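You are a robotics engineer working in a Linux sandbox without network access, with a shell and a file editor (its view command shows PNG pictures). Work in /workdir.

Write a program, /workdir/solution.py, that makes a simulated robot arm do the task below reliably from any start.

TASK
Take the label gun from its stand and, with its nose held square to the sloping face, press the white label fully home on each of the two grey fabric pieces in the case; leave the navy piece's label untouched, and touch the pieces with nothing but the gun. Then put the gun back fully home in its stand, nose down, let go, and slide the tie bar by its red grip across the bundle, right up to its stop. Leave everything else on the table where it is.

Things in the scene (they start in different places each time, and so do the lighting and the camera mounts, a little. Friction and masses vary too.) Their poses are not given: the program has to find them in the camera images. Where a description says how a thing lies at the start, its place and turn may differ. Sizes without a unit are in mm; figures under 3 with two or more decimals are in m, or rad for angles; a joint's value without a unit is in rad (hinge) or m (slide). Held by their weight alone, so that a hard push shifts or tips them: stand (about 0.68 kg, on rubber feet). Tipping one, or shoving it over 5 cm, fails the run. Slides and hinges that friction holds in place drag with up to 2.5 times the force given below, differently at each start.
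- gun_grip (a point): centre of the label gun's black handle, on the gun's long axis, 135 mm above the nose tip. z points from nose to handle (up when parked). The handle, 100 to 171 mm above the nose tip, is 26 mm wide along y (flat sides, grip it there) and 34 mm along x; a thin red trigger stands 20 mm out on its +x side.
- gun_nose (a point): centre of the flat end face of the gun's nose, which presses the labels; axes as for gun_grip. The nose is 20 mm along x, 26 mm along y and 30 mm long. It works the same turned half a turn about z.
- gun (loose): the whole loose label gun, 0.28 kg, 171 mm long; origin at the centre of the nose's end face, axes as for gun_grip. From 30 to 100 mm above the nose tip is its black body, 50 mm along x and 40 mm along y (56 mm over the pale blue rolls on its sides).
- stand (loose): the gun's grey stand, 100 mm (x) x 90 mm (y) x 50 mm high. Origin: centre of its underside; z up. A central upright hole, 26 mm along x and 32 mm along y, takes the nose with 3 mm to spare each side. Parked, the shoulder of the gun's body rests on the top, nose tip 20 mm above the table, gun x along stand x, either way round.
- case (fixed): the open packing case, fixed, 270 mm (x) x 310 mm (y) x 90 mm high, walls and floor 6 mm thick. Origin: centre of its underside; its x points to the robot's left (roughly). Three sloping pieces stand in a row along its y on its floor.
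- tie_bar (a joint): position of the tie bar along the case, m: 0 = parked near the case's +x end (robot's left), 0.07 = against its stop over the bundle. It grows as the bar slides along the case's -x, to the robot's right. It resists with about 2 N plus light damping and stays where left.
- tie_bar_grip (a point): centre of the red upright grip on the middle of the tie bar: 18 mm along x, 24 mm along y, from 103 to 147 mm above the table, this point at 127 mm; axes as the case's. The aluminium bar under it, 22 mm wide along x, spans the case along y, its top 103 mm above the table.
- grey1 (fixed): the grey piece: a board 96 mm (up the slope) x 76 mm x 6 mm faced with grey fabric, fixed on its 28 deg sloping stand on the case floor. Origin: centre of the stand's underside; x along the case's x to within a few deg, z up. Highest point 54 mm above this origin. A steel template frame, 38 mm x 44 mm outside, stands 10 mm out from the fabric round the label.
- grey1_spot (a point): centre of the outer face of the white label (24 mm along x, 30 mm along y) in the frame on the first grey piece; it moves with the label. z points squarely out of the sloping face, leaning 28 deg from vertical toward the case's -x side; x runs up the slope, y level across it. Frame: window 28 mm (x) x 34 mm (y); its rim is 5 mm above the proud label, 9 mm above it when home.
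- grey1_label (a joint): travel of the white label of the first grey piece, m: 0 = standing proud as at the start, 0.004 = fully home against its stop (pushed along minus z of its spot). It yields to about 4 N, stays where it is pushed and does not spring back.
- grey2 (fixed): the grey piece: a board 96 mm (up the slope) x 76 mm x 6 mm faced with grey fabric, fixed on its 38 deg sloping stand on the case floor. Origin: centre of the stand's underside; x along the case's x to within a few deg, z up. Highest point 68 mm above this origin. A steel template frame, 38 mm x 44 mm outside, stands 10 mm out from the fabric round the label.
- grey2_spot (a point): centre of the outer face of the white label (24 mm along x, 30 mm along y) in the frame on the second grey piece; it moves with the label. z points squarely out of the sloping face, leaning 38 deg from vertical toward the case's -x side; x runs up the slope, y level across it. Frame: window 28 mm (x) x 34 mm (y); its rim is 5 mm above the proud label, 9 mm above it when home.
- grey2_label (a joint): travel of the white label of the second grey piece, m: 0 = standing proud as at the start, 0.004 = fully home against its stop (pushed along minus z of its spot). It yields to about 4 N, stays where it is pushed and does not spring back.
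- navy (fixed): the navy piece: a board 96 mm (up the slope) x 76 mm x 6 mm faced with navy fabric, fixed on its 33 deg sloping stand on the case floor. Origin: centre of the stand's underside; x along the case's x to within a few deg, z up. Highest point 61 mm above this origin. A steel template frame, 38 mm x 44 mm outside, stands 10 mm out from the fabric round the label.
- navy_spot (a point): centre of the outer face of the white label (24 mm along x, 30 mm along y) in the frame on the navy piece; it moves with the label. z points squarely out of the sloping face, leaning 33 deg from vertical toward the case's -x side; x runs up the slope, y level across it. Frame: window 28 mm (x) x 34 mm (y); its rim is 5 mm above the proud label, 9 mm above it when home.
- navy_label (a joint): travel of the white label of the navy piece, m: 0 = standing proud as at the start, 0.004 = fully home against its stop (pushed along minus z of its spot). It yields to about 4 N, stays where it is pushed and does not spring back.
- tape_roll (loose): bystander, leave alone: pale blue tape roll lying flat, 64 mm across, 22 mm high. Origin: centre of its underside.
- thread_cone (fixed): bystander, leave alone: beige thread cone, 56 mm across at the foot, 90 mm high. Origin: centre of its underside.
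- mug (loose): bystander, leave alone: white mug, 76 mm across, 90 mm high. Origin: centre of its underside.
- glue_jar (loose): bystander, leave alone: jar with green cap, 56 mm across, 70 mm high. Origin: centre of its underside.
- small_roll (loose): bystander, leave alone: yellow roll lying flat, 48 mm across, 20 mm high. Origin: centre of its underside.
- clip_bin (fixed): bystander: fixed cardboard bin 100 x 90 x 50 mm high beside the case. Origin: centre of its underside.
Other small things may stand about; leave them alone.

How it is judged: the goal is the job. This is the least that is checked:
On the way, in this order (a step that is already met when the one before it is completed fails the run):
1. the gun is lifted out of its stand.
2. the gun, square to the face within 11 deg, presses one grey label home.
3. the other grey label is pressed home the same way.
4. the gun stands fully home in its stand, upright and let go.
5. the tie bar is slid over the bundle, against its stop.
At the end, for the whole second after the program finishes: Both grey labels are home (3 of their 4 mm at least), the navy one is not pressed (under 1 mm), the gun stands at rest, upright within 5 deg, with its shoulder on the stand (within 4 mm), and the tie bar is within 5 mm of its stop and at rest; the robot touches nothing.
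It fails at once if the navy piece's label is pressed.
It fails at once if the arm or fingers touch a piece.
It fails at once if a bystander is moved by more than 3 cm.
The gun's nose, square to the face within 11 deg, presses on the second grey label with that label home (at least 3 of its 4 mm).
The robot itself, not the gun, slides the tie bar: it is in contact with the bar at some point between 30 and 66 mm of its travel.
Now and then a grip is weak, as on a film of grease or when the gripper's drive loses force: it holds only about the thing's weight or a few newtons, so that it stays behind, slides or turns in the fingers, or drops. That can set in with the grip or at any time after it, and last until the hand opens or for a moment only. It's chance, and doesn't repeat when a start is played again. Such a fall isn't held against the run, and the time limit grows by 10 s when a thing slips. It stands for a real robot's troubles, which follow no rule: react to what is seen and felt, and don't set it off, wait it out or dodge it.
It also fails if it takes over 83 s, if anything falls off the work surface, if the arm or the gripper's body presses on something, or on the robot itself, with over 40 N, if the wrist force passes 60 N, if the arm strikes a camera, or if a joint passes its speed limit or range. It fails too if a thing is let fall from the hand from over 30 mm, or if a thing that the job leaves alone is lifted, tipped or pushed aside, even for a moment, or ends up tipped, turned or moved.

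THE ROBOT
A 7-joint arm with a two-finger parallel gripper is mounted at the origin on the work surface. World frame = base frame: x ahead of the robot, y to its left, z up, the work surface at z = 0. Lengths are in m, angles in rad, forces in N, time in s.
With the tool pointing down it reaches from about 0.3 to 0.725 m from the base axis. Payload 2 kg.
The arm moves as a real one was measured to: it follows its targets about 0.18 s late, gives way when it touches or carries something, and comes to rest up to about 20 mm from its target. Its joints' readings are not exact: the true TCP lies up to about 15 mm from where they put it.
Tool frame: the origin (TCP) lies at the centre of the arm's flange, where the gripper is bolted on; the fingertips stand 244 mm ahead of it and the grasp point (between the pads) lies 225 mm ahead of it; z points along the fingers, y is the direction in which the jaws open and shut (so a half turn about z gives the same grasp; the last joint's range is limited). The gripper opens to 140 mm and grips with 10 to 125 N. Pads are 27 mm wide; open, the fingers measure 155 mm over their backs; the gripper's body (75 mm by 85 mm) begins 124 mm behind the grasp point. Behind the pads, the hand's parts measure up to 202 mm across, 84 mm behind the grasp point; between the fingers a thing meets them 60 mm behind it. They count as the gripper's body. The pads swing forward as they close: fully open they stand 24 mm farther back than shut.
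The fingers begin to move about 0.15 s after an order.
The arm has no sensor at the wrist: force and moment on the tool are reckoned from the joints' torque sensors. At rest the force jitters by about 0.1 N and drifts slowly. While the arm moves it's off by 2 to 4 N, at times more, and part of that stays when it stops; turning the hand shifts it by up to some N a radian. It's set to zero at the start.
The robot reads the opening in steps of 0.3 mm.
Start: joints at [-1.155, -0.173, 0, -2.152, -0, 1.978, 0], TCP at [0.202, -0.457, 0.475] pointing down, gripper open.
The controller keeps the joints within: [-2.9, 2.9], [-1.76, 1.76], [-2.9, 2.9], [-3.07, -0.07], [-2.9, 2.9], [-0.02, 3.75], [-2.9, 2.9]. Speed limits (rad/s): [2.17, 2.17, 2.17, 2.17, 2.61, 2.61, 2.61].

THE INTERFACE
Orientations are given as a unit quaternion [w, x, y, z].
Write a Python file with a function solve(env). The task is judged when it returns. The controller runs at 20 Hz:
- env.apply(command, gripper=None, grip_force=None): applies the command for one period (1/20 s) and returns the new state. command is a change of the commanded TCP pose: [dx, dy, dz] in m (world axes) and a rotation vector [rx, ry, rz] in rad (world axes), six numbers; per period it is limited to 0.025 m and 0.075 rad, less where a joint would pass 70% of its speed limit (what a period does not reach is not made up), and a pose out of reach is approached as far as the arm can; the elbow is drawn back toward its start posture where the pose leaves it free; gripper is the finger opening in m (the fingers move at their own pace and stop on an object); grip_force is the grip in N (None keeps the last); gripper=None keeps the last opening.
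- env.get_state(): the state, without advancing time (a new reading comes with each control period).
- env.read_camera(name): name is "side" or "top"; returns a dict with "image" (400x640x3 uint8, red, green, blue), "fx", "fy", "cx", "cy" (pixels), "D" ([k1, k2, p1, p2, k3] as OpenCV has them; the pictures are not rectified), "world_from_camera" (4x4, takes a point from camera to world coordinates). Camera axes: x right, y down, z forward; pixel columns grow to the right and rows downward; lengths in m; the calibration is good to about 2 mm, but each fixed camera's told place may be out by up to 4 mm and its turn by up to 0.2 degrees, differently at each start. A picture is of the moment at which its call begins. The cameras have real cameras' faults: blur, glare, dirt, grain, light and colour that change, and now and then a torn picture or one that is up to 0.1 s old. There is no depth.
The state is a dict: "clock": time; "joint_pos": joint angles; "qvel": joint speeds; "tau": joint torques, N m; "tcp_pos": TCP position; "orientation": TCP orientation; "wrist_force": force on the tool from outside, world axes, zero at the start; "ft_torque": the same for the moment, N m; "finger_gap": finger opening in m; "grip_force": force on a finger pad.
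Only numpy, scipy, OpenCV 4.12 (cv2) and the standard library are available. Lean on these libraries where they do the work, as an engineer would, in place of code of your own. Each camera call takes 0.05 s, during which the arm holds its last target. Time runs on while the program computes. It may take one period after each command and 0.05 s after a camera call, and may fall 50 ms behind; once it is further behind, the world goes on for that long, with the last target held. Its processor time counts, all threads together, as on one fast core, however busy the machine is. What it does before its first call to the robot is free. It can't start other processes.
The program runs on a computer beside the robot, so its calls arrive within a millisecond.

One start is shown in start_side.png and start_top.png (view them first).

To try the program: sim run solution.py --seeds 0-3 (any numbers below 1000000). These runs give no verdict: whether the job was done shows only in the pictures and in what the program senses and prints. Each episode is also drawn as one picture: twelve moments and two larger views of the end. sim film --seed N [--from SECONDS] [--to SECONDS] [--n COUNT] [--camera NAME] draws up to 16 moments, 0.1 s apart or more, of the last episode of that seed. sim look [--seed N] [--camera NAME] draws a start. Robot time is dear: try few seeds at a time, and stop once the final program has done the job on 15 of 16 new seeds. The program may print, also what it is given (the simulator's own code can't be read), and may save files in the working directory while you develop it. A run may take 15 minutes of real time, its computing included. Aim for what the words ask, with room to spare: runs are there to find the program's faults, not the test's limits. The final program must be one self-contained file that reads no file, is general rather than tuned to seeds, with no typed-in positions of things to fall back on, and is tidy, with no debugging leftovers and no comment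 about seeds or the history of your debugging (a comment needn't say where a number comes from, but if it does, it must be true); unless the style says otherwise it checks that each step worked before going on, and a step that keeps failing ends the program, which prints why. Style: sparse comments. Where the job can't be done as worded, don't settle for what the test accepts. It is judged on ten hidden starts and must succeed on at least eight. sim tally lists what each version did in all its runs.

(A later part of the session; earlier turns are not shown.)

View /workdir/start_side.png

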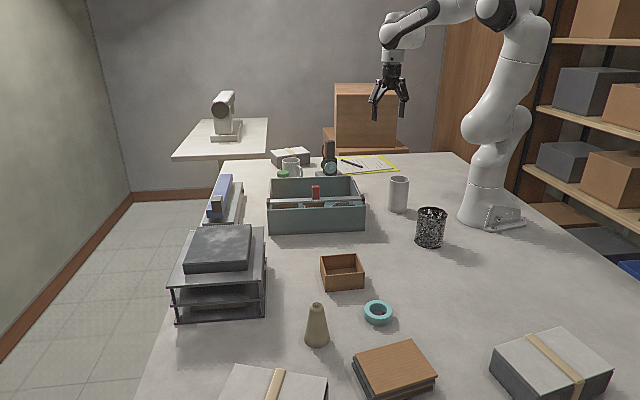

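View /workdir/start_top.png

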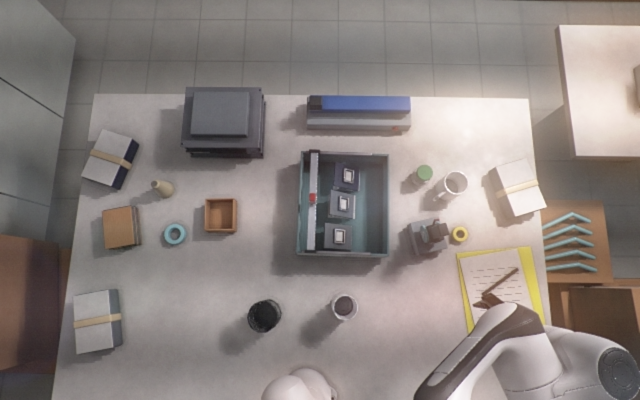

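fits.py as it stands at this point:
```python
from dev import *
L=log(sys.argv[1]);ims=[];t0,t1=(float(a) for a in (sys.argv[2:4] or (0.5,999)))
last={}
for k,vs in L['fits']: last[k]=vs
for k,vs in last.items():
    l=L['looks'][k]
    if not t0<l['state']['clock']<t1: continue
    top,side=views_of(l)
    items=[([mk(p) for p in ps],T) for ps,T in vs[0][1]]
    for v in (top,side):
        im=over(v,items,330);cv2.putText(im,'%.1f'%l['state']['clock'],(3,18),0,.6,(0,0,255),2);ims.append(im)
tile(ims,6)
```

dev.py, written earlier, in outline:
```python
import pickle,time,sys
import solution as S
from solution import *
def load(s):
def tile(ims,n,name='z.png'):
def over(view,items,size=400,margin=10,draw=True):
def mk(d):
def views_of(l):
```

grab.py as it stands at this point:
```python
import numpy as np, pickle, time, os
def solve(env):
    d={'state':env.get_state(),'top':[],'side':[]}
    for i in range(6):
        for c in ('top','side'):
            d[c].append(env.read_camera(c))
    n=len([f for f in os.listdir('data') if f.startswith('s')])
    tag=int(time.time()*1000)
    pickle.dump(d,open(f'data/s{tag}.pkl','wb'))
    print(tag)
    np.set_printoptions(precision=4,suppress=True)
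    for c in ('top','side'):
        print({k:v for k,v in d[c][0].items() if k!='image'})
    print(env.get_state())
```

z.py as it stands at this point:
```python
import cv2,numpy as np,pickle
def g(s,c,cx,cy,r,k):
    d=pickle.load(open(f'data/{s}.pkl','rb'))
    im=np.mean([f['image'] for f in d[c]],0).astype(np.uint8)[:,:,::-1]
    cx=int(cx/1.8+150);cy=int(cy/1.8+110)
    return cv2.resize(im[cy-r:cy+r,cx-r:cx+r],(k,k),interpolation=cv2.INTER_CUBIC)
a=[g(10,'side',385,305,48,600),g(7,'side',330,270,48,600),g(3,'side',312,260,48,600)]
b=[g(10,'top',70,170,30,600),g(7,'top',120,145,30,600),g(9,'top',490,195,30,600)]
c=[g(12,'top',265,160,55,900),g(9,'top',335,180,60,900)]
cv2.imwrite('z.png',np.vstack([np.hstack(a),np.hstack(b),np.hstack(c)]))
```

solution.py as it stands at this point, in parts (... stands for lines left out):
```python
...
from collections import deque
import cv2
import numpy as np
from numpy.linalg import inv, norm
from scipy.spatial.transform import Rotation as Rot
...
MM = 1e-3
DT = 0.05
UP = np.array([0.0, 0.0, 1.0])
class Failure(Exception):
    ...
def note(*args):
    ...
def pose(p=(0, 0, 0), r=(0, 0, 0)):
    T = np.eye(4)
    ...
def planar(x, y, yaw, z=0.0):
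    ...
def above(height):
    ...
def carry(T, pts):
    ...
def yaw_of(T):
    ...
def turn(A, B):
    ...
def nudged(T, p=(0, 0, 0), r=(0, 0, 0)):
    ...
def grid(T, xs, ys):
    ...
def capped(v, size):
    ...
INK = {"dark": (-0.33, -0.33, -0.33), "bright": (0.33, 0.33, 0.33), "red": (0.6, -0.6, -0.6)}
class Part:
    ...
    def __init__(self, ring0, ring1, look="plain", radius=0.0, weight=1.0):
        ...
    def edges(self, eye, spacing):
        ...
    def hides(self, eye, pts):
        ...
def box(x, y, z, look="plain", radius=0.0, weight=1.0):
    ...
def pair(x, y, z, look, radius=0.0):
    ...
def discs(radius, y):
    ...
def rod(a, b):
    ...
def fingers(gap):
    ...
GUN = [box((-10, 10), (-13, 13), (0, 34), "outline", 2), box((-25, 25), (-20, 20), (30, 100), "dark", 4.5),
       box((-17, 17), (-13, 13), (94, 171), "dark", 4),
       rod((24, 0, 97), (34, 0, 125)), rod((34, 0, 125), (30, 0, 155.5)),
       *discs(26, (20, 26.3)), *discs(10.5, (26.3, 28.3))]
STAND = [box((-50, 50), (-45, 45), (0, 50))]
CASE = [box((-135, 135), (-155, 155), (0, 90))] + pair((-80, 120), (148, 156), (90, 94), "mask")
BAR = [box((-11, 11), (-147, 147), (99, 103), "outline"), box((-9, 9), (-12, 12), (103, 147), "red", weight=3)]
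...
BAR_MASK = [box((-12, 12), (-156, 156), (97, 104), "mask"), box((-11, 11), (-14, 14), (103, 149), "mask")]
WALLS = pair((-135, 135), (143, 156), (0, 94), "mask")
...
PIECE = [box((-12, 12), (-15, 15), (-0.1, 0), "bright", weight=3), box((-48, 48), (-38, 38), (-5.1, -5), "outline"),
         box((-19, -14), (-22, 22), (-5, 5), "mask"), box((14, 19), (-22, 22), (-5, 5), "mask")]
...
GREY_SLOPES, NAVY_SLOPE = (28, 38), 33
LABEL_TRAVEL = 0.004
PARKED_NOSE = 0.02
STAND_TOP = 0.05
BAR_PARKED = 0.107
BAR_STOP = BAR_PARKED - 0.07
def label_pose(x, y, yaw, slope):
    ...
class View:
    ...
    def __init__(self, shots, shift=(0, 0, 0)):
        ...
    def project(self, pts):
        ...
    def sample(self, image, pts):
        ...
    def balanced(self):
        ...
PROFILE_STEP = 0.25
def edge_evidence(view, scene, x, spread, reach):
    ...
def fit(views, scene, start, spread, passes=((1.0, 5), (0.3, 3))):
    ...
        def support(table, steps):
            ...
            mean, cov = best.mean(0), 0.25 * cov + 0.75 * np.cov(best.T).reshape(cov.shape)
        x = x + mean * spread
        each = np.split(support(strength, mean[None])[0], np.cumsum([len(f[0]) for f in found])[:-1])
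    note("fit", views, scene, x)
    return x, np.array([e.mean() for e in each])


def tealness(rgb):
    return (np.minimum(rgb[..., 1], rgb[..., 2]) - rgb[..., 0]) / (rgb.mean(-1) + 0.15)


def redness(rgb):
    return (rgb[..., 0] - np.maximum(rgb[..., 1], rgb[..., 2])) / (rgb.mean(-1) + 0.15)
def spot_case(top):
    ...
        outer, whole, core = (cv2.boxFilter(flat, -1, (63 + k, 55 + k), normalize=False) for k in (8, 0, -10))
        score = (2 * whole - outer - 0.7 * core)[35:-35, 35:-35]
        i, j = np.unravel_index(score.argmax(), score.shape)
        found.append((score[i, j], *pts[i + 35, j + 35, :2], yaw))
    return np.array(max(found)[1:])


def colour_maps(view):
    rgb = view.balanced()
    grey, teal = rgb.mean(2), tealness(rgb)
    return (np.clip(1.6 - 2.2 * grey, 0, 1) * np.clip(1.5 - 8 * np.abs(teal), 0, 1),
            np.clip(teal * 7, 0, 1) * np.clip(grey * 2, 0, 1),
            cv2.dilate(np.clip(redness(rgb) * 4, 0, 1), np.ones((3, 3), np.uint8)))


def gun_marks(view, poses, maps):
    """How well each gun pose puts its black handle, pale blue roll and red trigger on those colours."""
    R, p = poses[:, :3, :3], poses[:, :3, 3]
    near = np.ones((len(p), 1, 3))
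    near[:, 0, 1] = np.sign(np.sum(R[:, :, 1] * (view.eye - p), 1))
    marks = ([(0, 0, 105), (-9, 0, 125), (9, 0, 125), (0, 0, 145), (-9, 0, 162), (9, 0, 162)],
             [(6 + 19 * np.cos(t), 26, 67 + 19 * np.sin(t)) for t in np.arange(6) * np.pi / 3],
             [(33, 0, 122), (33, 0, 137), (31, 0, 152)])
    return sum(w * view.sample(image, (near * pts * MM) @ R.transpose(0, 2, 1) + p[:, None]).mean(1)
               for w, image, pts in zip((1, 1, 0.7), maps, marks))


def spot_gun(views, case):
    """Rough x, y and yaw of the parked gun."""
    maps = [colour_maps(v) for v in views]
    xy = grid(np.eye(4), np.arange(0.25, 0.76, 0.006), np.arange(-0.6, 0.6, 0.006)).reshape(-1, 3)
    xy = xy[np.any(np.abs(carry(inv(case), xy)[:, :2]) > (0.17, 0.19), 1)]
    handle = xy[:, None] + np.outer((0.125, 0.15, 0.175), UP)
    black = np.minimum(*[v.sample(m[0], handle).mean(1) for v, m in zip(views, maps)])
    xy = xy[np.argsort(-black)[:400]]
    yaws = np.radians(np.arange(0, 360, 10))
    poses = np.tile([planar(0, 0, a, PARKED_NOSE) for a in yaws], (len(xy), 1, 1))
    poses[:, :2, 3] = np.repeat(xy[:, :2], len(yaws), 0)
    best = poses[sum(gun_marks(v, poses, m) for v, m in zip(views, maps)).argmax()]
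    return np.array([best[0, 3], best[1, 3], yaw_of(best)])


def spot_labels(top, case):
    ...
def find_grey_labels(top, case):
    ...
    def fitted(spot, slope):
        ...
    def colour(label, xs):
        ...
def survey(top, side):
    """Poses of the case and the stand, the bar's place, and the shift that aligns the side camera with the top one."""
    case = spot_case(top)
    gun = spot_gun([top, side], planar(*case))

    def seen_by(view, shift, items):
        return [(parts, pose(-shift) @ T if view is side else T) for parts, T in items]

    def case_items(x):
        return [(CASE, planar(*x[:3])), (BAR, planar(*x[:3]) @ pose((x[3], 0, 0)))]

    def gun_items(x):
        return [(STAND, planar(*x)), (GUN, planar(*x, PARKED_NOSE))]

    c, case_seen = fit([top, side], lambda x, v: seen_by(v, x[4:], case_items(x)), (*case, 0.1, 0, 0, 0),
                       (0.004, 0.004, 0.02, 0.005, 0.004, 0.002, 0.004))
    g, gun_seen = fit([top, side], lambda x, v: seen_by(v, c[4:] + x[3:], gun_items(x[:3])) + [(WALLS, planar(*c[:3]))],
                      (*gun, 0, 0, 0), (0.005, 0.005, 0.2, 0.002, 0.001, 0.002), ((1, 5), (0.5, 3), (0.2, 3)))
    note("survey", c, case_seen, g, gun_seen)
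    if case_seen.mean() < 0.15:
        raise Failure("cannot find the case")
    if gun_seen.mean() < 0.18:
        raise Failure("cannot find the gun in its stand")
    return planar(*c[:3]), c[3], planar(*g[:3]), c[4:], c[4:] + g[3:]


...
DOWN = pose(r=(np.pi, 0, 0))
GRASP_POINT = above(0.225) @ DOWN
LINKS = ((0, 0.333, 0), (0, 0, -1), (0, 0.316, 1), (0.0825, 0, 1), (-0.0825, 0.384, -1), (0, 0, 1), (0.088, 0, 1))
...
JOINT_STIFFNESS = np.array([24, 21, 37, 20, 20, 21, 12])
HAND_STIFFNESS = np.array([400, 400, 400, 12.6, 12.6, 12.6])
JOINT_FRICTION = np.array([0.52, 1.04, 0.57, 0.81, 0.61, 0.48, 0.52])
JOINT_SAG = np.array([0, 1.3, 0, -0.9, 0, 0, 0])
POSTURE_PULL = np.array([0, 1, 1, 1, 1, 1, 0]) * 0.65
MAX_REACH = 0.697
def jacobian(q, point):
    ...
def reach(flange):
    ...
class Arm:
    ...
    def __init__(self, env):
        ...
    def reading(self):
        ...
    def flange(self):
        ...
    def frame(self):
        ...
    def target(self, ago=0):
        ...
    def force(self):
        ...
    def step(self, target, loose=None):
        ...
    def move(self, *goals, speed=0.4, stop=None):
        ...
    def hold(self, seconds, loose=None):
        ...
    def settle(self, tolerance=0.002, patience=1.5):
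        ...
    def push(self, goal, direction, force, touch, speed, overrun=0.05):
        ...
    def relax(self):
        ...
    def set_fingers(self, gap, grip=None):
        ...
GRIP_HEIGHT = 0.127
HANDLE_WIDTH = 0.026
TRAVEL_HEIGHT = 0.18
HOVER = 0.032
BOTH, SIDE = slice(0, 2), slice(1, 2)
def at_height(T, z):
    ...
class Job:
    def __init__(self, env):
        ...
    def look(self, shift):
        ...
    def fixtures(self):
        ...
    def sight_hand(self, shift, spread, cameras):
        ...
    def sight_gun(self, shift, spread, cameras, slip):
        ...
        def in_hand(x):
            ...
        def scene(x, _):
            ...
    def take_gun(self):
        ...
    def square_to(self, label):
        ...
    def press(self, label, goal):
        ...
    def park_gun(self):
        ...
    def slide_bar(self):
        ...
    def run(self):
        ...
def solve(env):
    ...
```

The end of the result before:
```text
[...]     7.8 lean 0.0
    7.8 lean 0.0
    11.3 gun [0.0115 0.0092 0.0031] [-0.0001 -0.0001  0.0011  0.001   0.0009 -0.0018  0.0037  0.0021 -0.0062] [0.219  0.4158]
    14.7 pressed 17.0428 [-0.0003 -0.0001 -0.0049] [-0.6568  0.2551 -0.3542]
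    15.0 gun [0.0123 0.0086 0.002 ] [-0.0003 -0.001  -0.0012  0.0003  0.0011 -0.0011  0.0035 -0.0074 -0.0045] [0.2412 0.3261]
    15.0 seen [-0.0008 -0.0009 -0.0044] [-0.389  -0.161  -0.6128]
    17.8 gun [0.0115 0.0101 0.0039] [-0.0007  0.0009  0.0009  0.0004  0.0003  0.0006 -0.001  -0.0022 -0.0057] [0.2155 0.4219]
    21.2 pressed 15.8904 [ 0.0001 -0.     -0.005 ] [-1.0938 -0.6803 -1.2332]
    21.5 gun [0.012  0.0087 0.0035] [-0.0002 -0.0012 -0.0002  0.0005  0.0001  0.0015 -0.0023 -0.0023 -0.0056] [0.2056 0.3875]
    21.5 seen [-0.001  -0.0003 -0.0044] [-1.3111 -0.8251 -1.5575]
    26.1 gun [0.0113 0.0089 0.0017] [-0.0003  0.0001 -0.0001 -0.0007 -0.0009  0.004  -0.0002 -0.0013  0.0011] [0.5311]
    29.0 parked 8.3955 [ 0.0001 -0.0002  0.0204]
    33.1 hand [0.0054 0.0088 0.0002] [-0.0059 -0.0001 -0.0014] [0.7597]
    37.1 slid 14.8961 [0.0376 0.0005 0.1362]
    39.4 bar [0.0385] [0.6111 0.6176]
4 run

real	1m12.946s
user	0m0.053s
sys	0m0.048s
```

```bash
cd /workdir; python3 fits.py 17; ls -t pics | head -5
```

View /workdir/z.png

```bash
cd /workdir; grep drawn run.log; cp $(grep 'seed 17 drawn' run.log | awk '{print $NF}') z2.png
```

View /workdir/z2.png

```text
film_38_17.png
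film_38_9.png
film_38_6.png
film_38_0.png
film_34_2.png
```

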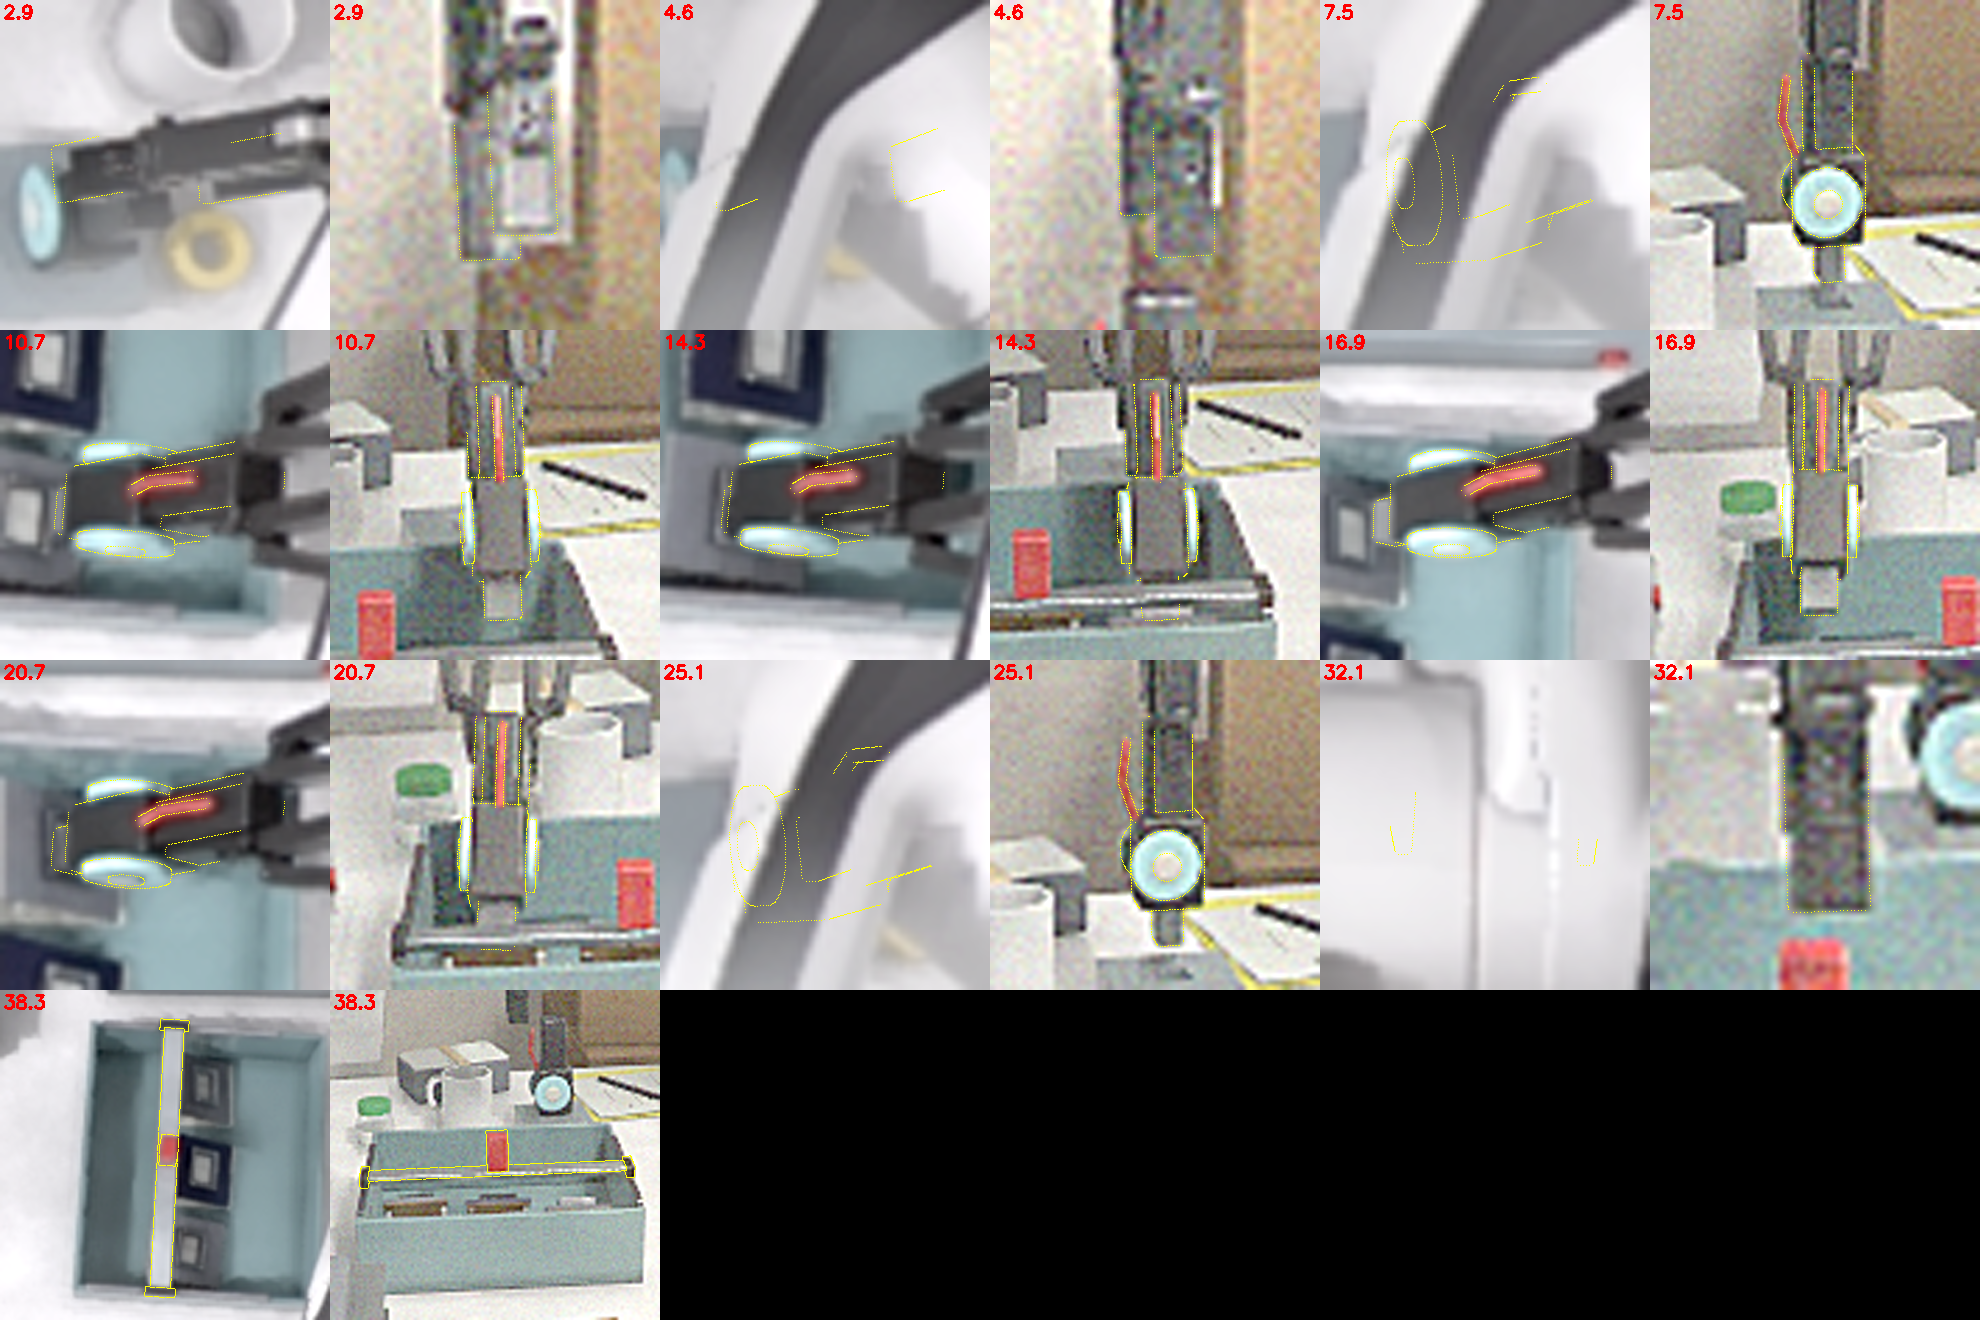

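```text
seed 0 drawn, picture: /workdir/pics/film_38_0.png
seed 6 drawn, picture: /workdir/pics/film_38_6.png
seed 9 drawn, picture: /workdir/pics/film_38_9.png
seed 17 drawn, picture: /workdir/pics/film_38_17.png
```

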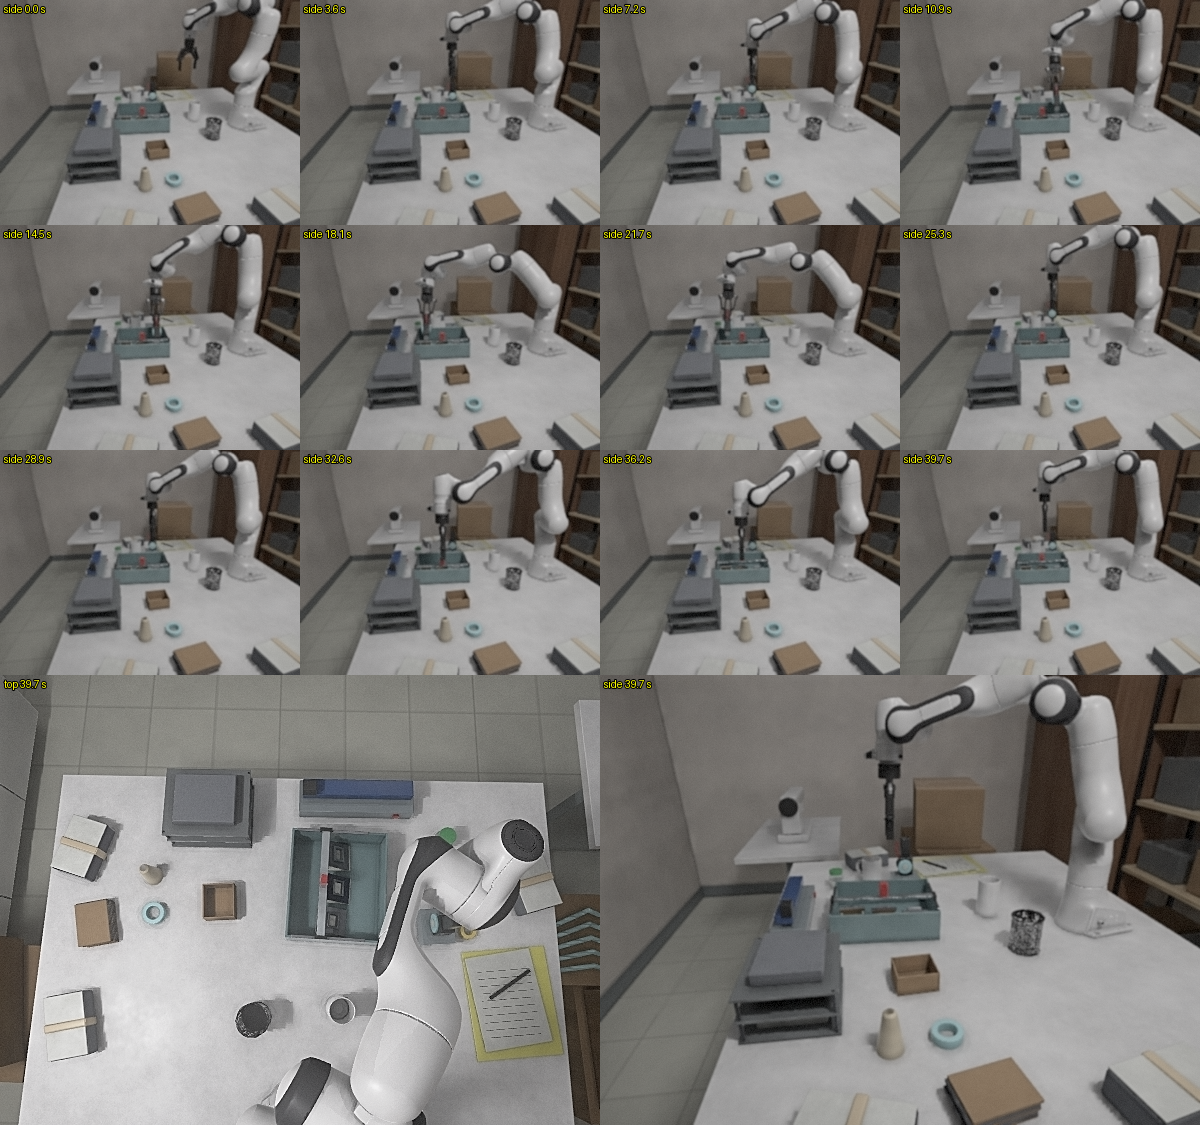

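```bash
cd /workdir; sed -i 's/range(6)/range(3)/; s/tag=int(time.time()\*1000)/tag=int(time.time()*1000)*10**6+int(abs(d["top"][0]["world_from_camera"][0][0])*1e6)/' grab.py; sim run grab.py --seeds 28-87 > g.log; python3 - <<'E'
import re,os
t=open('g.log').read()
for s,tag in re.findall(r'seed (\d+): ran.*?printed:\s+(\d+)',t,re.S): os.rename(f'data/s{tag}.pkl',f'data/{s}.pkl')
E
cat > t12.py <<'E'
from dev import *
R={}
def nt(tag,*a):
    if tag=='survey': R[s]=dict(q=(a[1],a[3]),d=a[2][3:]*1000)
S.note=nt
for s in range(88):
    top,side=load(s)
    try: r=survey(top,side)
    except Failure as f: print(s,f,R[s]);continue
    R[s]['r']=r
    if min(R[s]['q'][0])<.33 or R[s]['q'][1][0]<.25 or R[s]['q'][1][1]<.45 or np.abs(R[s]['d']).max()>3: print(s,R[s]['q'],R[s]['d'])
pickle.dump(R,open('sv.pkl','wb'))
A=np.array([[*r['r'][0][:2,3],yaw_of(r['r'][0]),r['r'][1],r['r'][2][0,3],abs(r['r'][2][1,3]),yaw_of(r['r'][2])] for r in R.values() if 'r' in r]);print(A.min(0),A.max(0))
E
cat > t13.py <<'E'
from dev import *
from multiprocessing import Pool
R=pickle.load(open('sv.pkl','rb'))
S.INK['warm']=(.9,-.9,0)
def bars(l): return [box((-19,-14),(-22,22),(-5,5),l),box((14,19),(-22,22),(-5,5),l)]+pair((-14,14),(17,22),(-5,5),l)
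lab=lambda w:[box((-12,12),(-15,15),(-.1,0),'bright',weight=w)]
brd=lambda l,w=1:[box((-48,48),(-38,38),(-5.1,-5),l,weight=w)]
MODELS=dict(a=lab(3)+brd('outline')+bars('mask'),b=lab(2)+brd('outline')+bars('outline'),c=lab(2)+brd('outline',.7)+[box((-48,48),(-38,38),(-5.12,-5.02),'warm',weight=.7)]+bars('mask'))
def one(s):
    top,_=load(s);case=R[s]['r'][0];out={}
    for n,P in MODELS.items():
        for i,spot in enumerate(spot_labels(top,case)):
            for slope in (28,38):
                h=label_pose(0,0,0,slope)[2,3];st=top.eye+(spot-top.eye)*(h-top.eye[2])/(spot[2]-top.eye[2])
                c=[fit([top],lambda x,_:[(P,label_pose(*x,slope)),(WALLS,case)],(st[0]+d,st[1],yaw_of(case)),(.004,.004,.04),((.7,4),(.25,3))) for d in (0,-.006,.006)]
                out[n,i,slope]=(c[0],max(c,key=lambda r:r[1][0]),st)
    return out
if __name__=='__main__':
    with Pool(4) as p: O=p.map(one,range(88))
    pickle.dump(O,open('O.pkl','wb'))
    for s,o in enumerate(O):
        for i in range(3):
            sl=max((28,38),key=lambda a:sum(o[n,i,a][1][1][0] for n in MODELS))
            X=np.array([o[n,i,sl][k][0] for n in MODELS for k in (0,1)]);d=(X-np.median(X,0))[:,:2]*1000
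            if np.abs(d).max()>1.6: print(s,i,sl,d.round(1).tolist(),((o['a',i,sl][2][:2]-np.median(X,0)[:2])*1000).round(1))
E
export OMP_NUM_THREADS=1 OPENBLAS_NUM_THREADS=1; python3 t12.py; time python3 t13.py
```

```text
37 cannot find the gun in its stand {'q': (array([0.5038, 0.4423], dtype=float32), array([0.0707, 0.1121], dtype=float32)), 'd': array([ 1.9173, -0.2171,  0.303 ])}
52 (array([0.4584, 0.6302], dtype=float32), array([0.3946, 0.5196], dtype=float32)) [-0.5657 -0.1443  3.0886]
53 cannot find the gun in its stand {'q': (array([0.4085, 0.5968], dtype=float32), array([0.0993, 0.1947], dtype=float32)), 'd': array([-2.006 , -0.1592,  2.005 ])}
58 (array([0.463, 0.614], dtype=float32), array([0.3139, 0.4467], dtype=float32)) [ 0.5149  0.3981 -1.1703]
81 (array([0.3163, 0.4344], dtype=float32), array([0.3229, 0.6567], dtype=float32)) [-0.0158 -0.725  -0.3652]
[ 0.5143 -0.1068  1.4048  0.0892  0.4167  0.2438 -0.3012] [0.6201 0.0852 1.7387 0.1095 0.6013 0.4013 0.2965]
multiprocessing.pool.RemoteTraceback: 
"""
Traceback (most recent call last):
  File "/workdir/t13.py", line 10, in one
    top,_=load(s);case=R[s]['r'][0];out={}
                       ~~~~^^^^^
KeyError: 'r'
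"""

The above exception was the direct cause of the following exception:

Traceback (most recent call last):
  File "/workdir/t13.py", line 19, in <module>
    with Pool(4) as p: O=p.map(one,range(88))
                         ~~~~~^^^^^^^^^^^^^^^
KeyError: 'r'

real	0m12.880s
user	0m42.158s
sys	0m0.615s
```

```bash
cd /workdir; cat > t14.py <<'E'
from dev import *
ims=[]
for s in map(int,sys.argv[1:]):
    V=load(s);c=spot_case(V[0]);g=spot_gun(V,planar(*c));print(g)
    for v in V:
        im=(v.image[:,:,::-1]*255).astype(np.uint8).copy();cv2.circle(im,tuple(v.project([*g[:2],.15]).astype(int)),8,(0,0,255));ims.append(cv2.resize(im[80:340,130:520],None,fx=2.3,fy=2.3,interpolation=cv2.INTER_CUBIC))
tile(ims,2)
E
python3 t14.py 37 53 81
```

View /workdir/z.png

```text
[0.484  0.264  0.6981]
[ 0.448  -0.36    1.5708]
[ 0.454   0.354  -0.3491]
```

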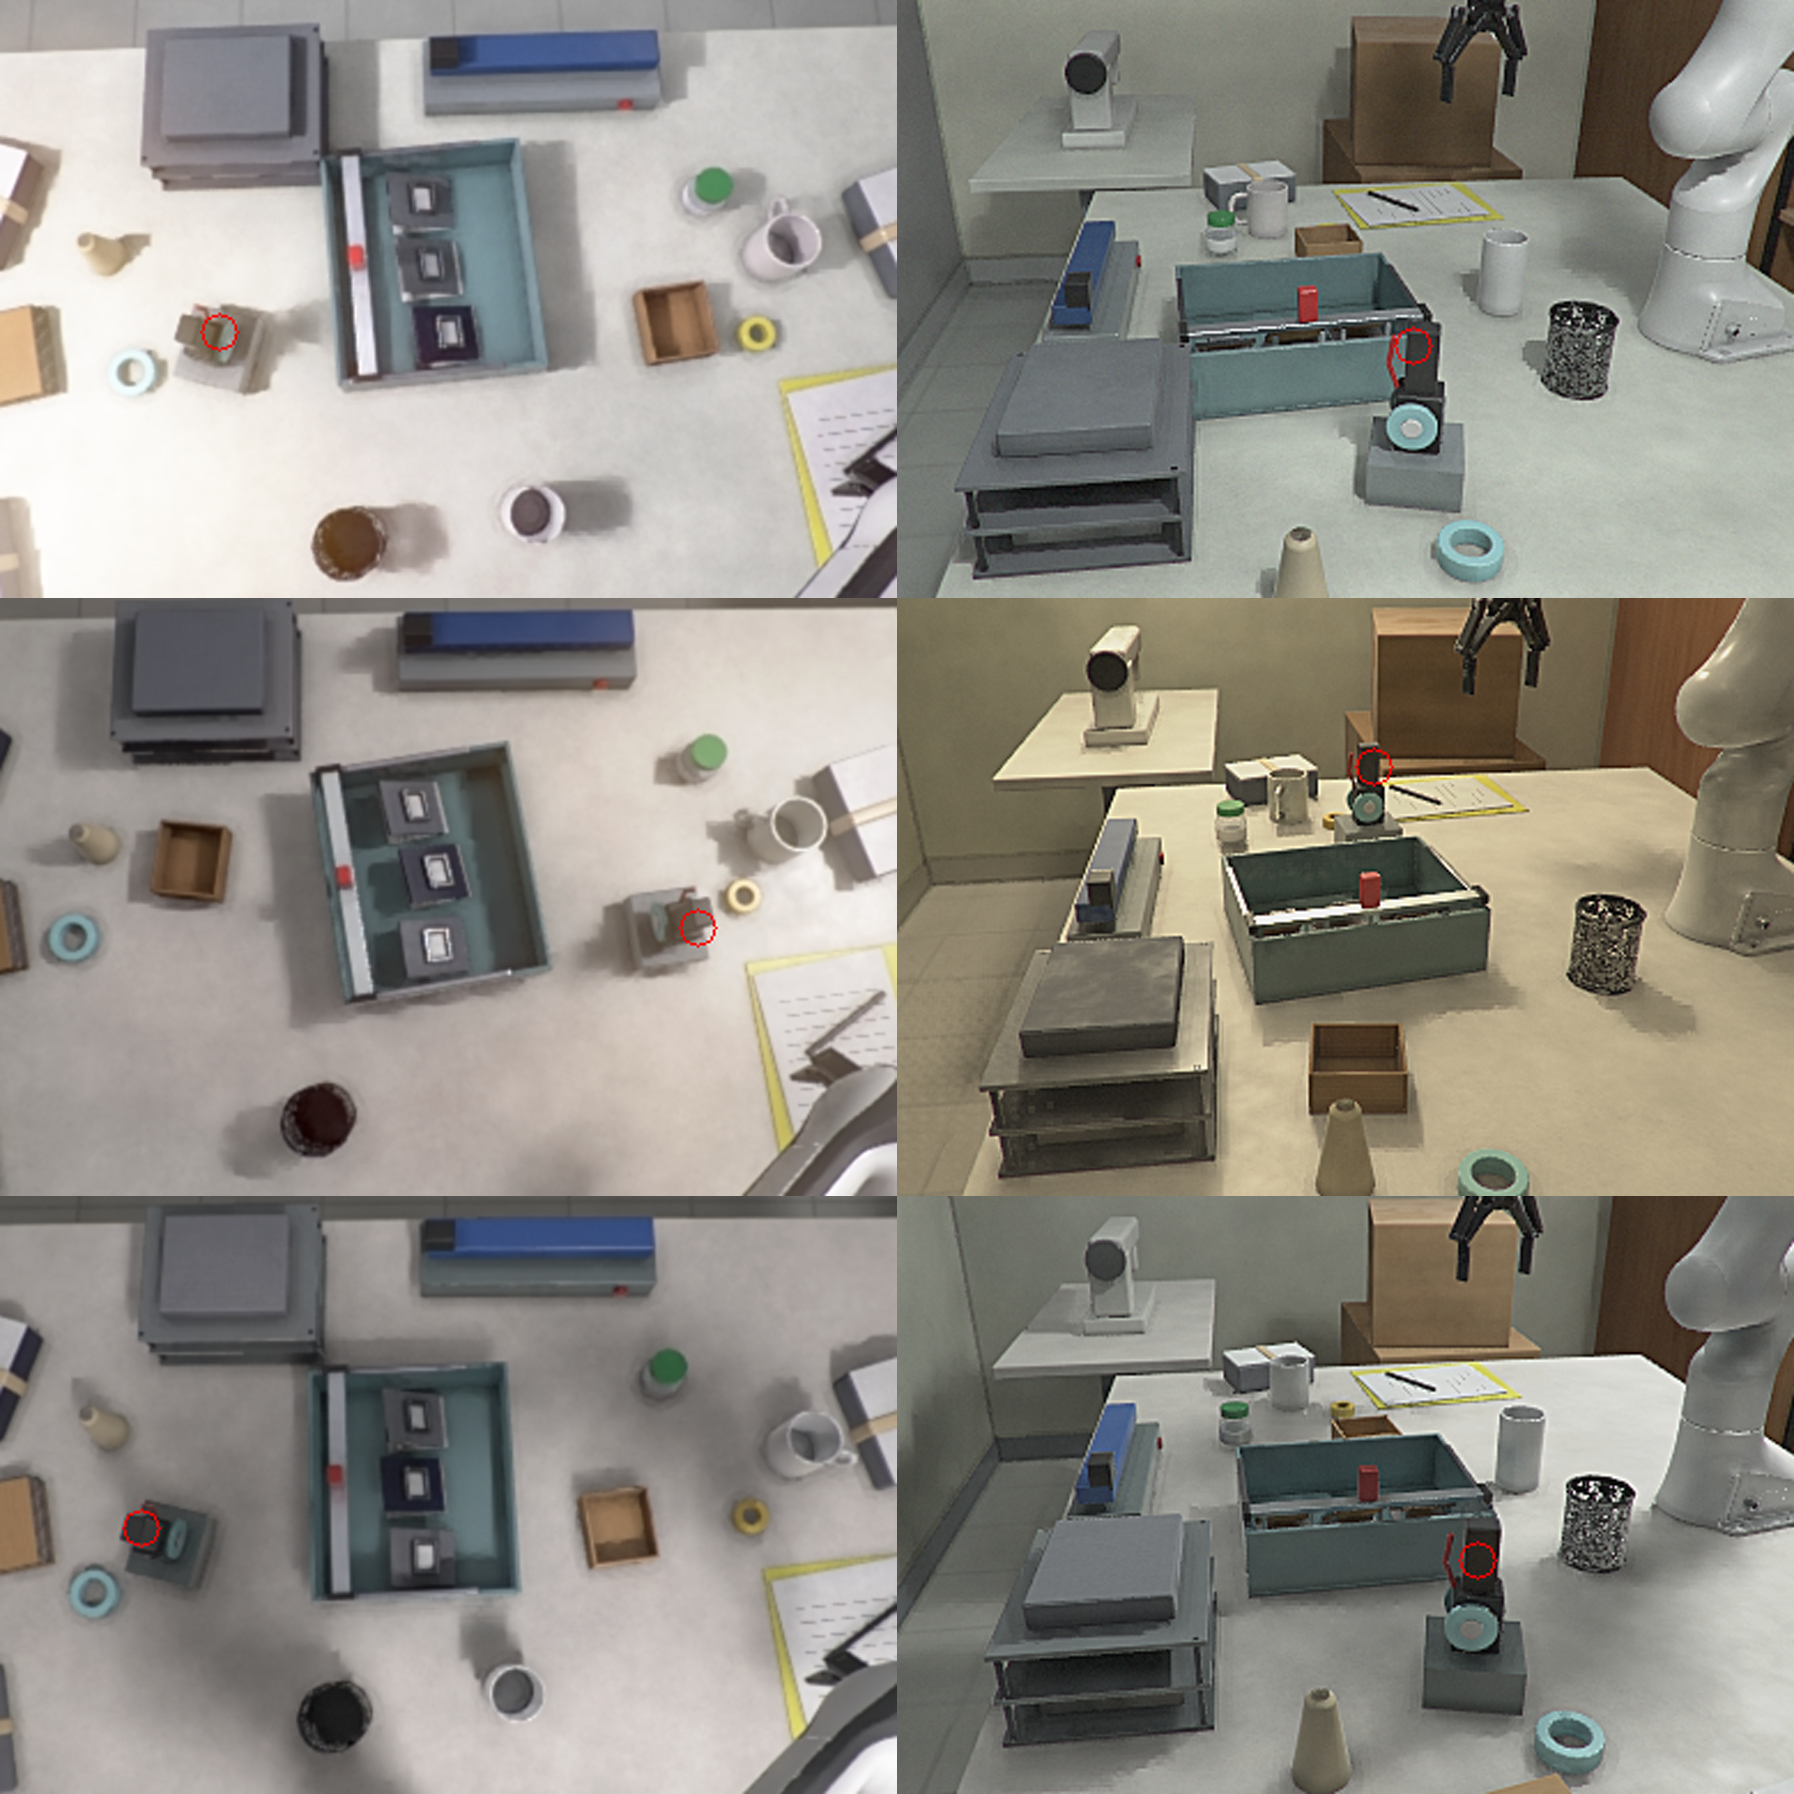

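```bash
cd /workdir; python3 - <<'E'
s=open('solution.py').read()
a=s.index('def colour_maps');b=s.index('def gun_marks')
s=s[:a]+'''def colour_maps(view):
    """How black, pale blue and red each pixel is, judged against its surroundings because of glare."""
    rgb = view.balanced()
    grey, teal, red = rgb.mean(2), tealness(rgb), redness(rgb)
    teal -= cv2.blur(np.minimum(teal, 0.01), (15, 15))
    red -= cv2.blur(np.minimum(red, 0.15), (15, 15))
    light = np.maximum(cv2.blur(cv2.dilate(grey, np.ones((21, 21), np.uint8)), (21, 21)), 0.7)
    return (np.clip(1.5 - 1.8 * grey / light, 0, 1) * np.clip(1.5 - 8 * teal, 0, 1),
            np.clip(teal * 8, 0, 1) * np.clip(grey * 2, 0, 1),
            cv2.dilate(np.clip(red * 5, 0, 1), np.ones((3, 3), np.uint8)))


def best_distinct(poses, scores, count):
    """The highest-scoring gun poses, leaving out near copies."""
    corners = poses[:, :3] @ np.array([(0, 0, 0.03, 1), (0.04, 0, 0.15, 1), (0, 0.04, 0.1, 1)]).T
    scores = scores.copy()
    for _ in range(count):
        i = scores.argmax()
        yield poses[i]
        scores[norm(corners - corners[i], axis=1).max(1) < 0.016] = -np.inf


'''+s[b:]
s=s.replace('"""Rough x, y and yaw of the parked gun."""','"""Likely poses of the parked gun, best first."""').replace("[:400]]","[:600]]")
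s=s.replace('''    best = poses[sum(gun_marks(v, poses, m) for v, m in zip(views, maps)).argmax()]
    return np.array([best[0, 3], best[1, 3], yaw_of(best)])
''','''    return best_distinct(poses, sum(gun_marks(v, poses, m) for v, m in zip(views, maps)), 20)
''')
s=s.replace('''    gun = spot_gun([top, side], planar(*case))

''','\n')
a=s.index('    g, gun_seen = fit(');b=s.index('    note("survey"')
s=s[:a]+'''    g, gun_seen = best_fit((fit([top, side],
                                lambda x, v: seen_by(v, c[4:] + x[3:], gun_items(x[:3])) + [(WALLS, planar(*c[:3]))],
                                (*T[:2, 3], yaw_of(T), 0, 0, 0), (0.005, 0.005, 0.2, 0.002, 0.001, 0.002),
                                ((1, 5), (0.5, 3), (0.2, 3))) for T in spot_gun([top, side], planar(*case))), 0.38)
'''+s[b:]
s=s.replace("gun_seen.mean() < 0.18","gun_seen.mean() < 0.25")
s=s.replace('''def tealness''','''def best_fit(fits, enough=np.inf):
    """The best of these results of fit(), or the first that is good enough."""
    best = None
    for found in fits:
        if best is None or found[1].mean() > best[1].mean():
            best = found
        if best[1].mean() > enough:
            break
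    return best


def tealness''')
open('solution.py','w').write(s)
E
export OMP_NUM_THREADS=1 OPENBLAS_NUM_THREADS=1; time python3 t12.py; time python3 t13.py
```

```text
52 (array([0.4584, 0.6302], dtype=float32), array([0.3921, 0.5192], dtype=float32)) [-0.5965 -0.2457  3.2737]
58 (array([0.463, 0.614], dtype=float32), array([0.3139, 0.4467], dtype=float32)) [ 0.5149  0.3981 -1.1703]
81 (array([0.3163, 0.4344], dtype=float32), array([0.3229, 0.6567], dtype=float32)) [-0.0158 -0.725  -0.3652]
[ 0.5143 -0.1068  1.4048  0.0892  0.4167  0.2438 -0.3012] [0.6201 0.0852 1.7387 0.1095 0.6013 0.4013 0.2965]
12 2 28 [[4.7, -0.5], [-4.8, 0.6], [4.5, -0.8], [-4.5, 0.5], [4.7, -0.5], [-4.9, 0.7]] [8.4 3.9]
29 0 38 [[-6.9, 0.5], [0.1, 0.1], [-0.1, -0.8], [-0.1, -0.7], [0.4, -0.1], [0.1, 0.1]] [-2.2 -6.2]
30 0 38 [[-5.8, 0.1], [0.0, 0.0], [0.3, -0.6], [0.1, -0.7], [-0.0, 0.0], [-0.0, 0.0]] [0.9 0.8]
34 1 28 [[4.2, 0.0], [-4.2, -0.2], [4.5, 0.1], [-4.4, -0.0], [4.2, 0.1], [-4.2, -0.2]] [6.2 4.4]
39 0 28 [[-0.1, 0.0], [-0.4, 0.4], [6.6, -0.2], [6.6, -0.3], [0.1, -0.0], [-0.1, 0.3]] [ 4.4 -1.9]
47 1 28 [[-1.2, -4.5], [-1.2, -4.5], [1.2, 4.2], [1.2, 4.2], [1.4, 4.6], [-1.2, -4.2]] [0.8 2. ]
52 0 38 [[-0.9, 0.0], [-0.9, 0.0], [5.4, -0.6], [5.4, -0.5], [0.0, 0.1], [0.0, 0.1]] [5.1 1.3]
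65 1 28 [[-0.0, 0.0], [14.3, -1.1], [-0.6, -0.0], [-8.0, 0.7], [0.0, 0.1], [14.3, -1.1]] [6.9 3.8]
84 0 38 [[0.0, 0.1], [-0.2, -0.0], [2.7, -0.0], [2.7, -0.0], [-0.0, 0.0], [-0.2, 0.0]] [2.6 0.4]

real	0m23.876s
user	0m22.506s
sys	0m1.315s

real	0m12.596s
user	0m44.015s
sys	0m0.631s
```

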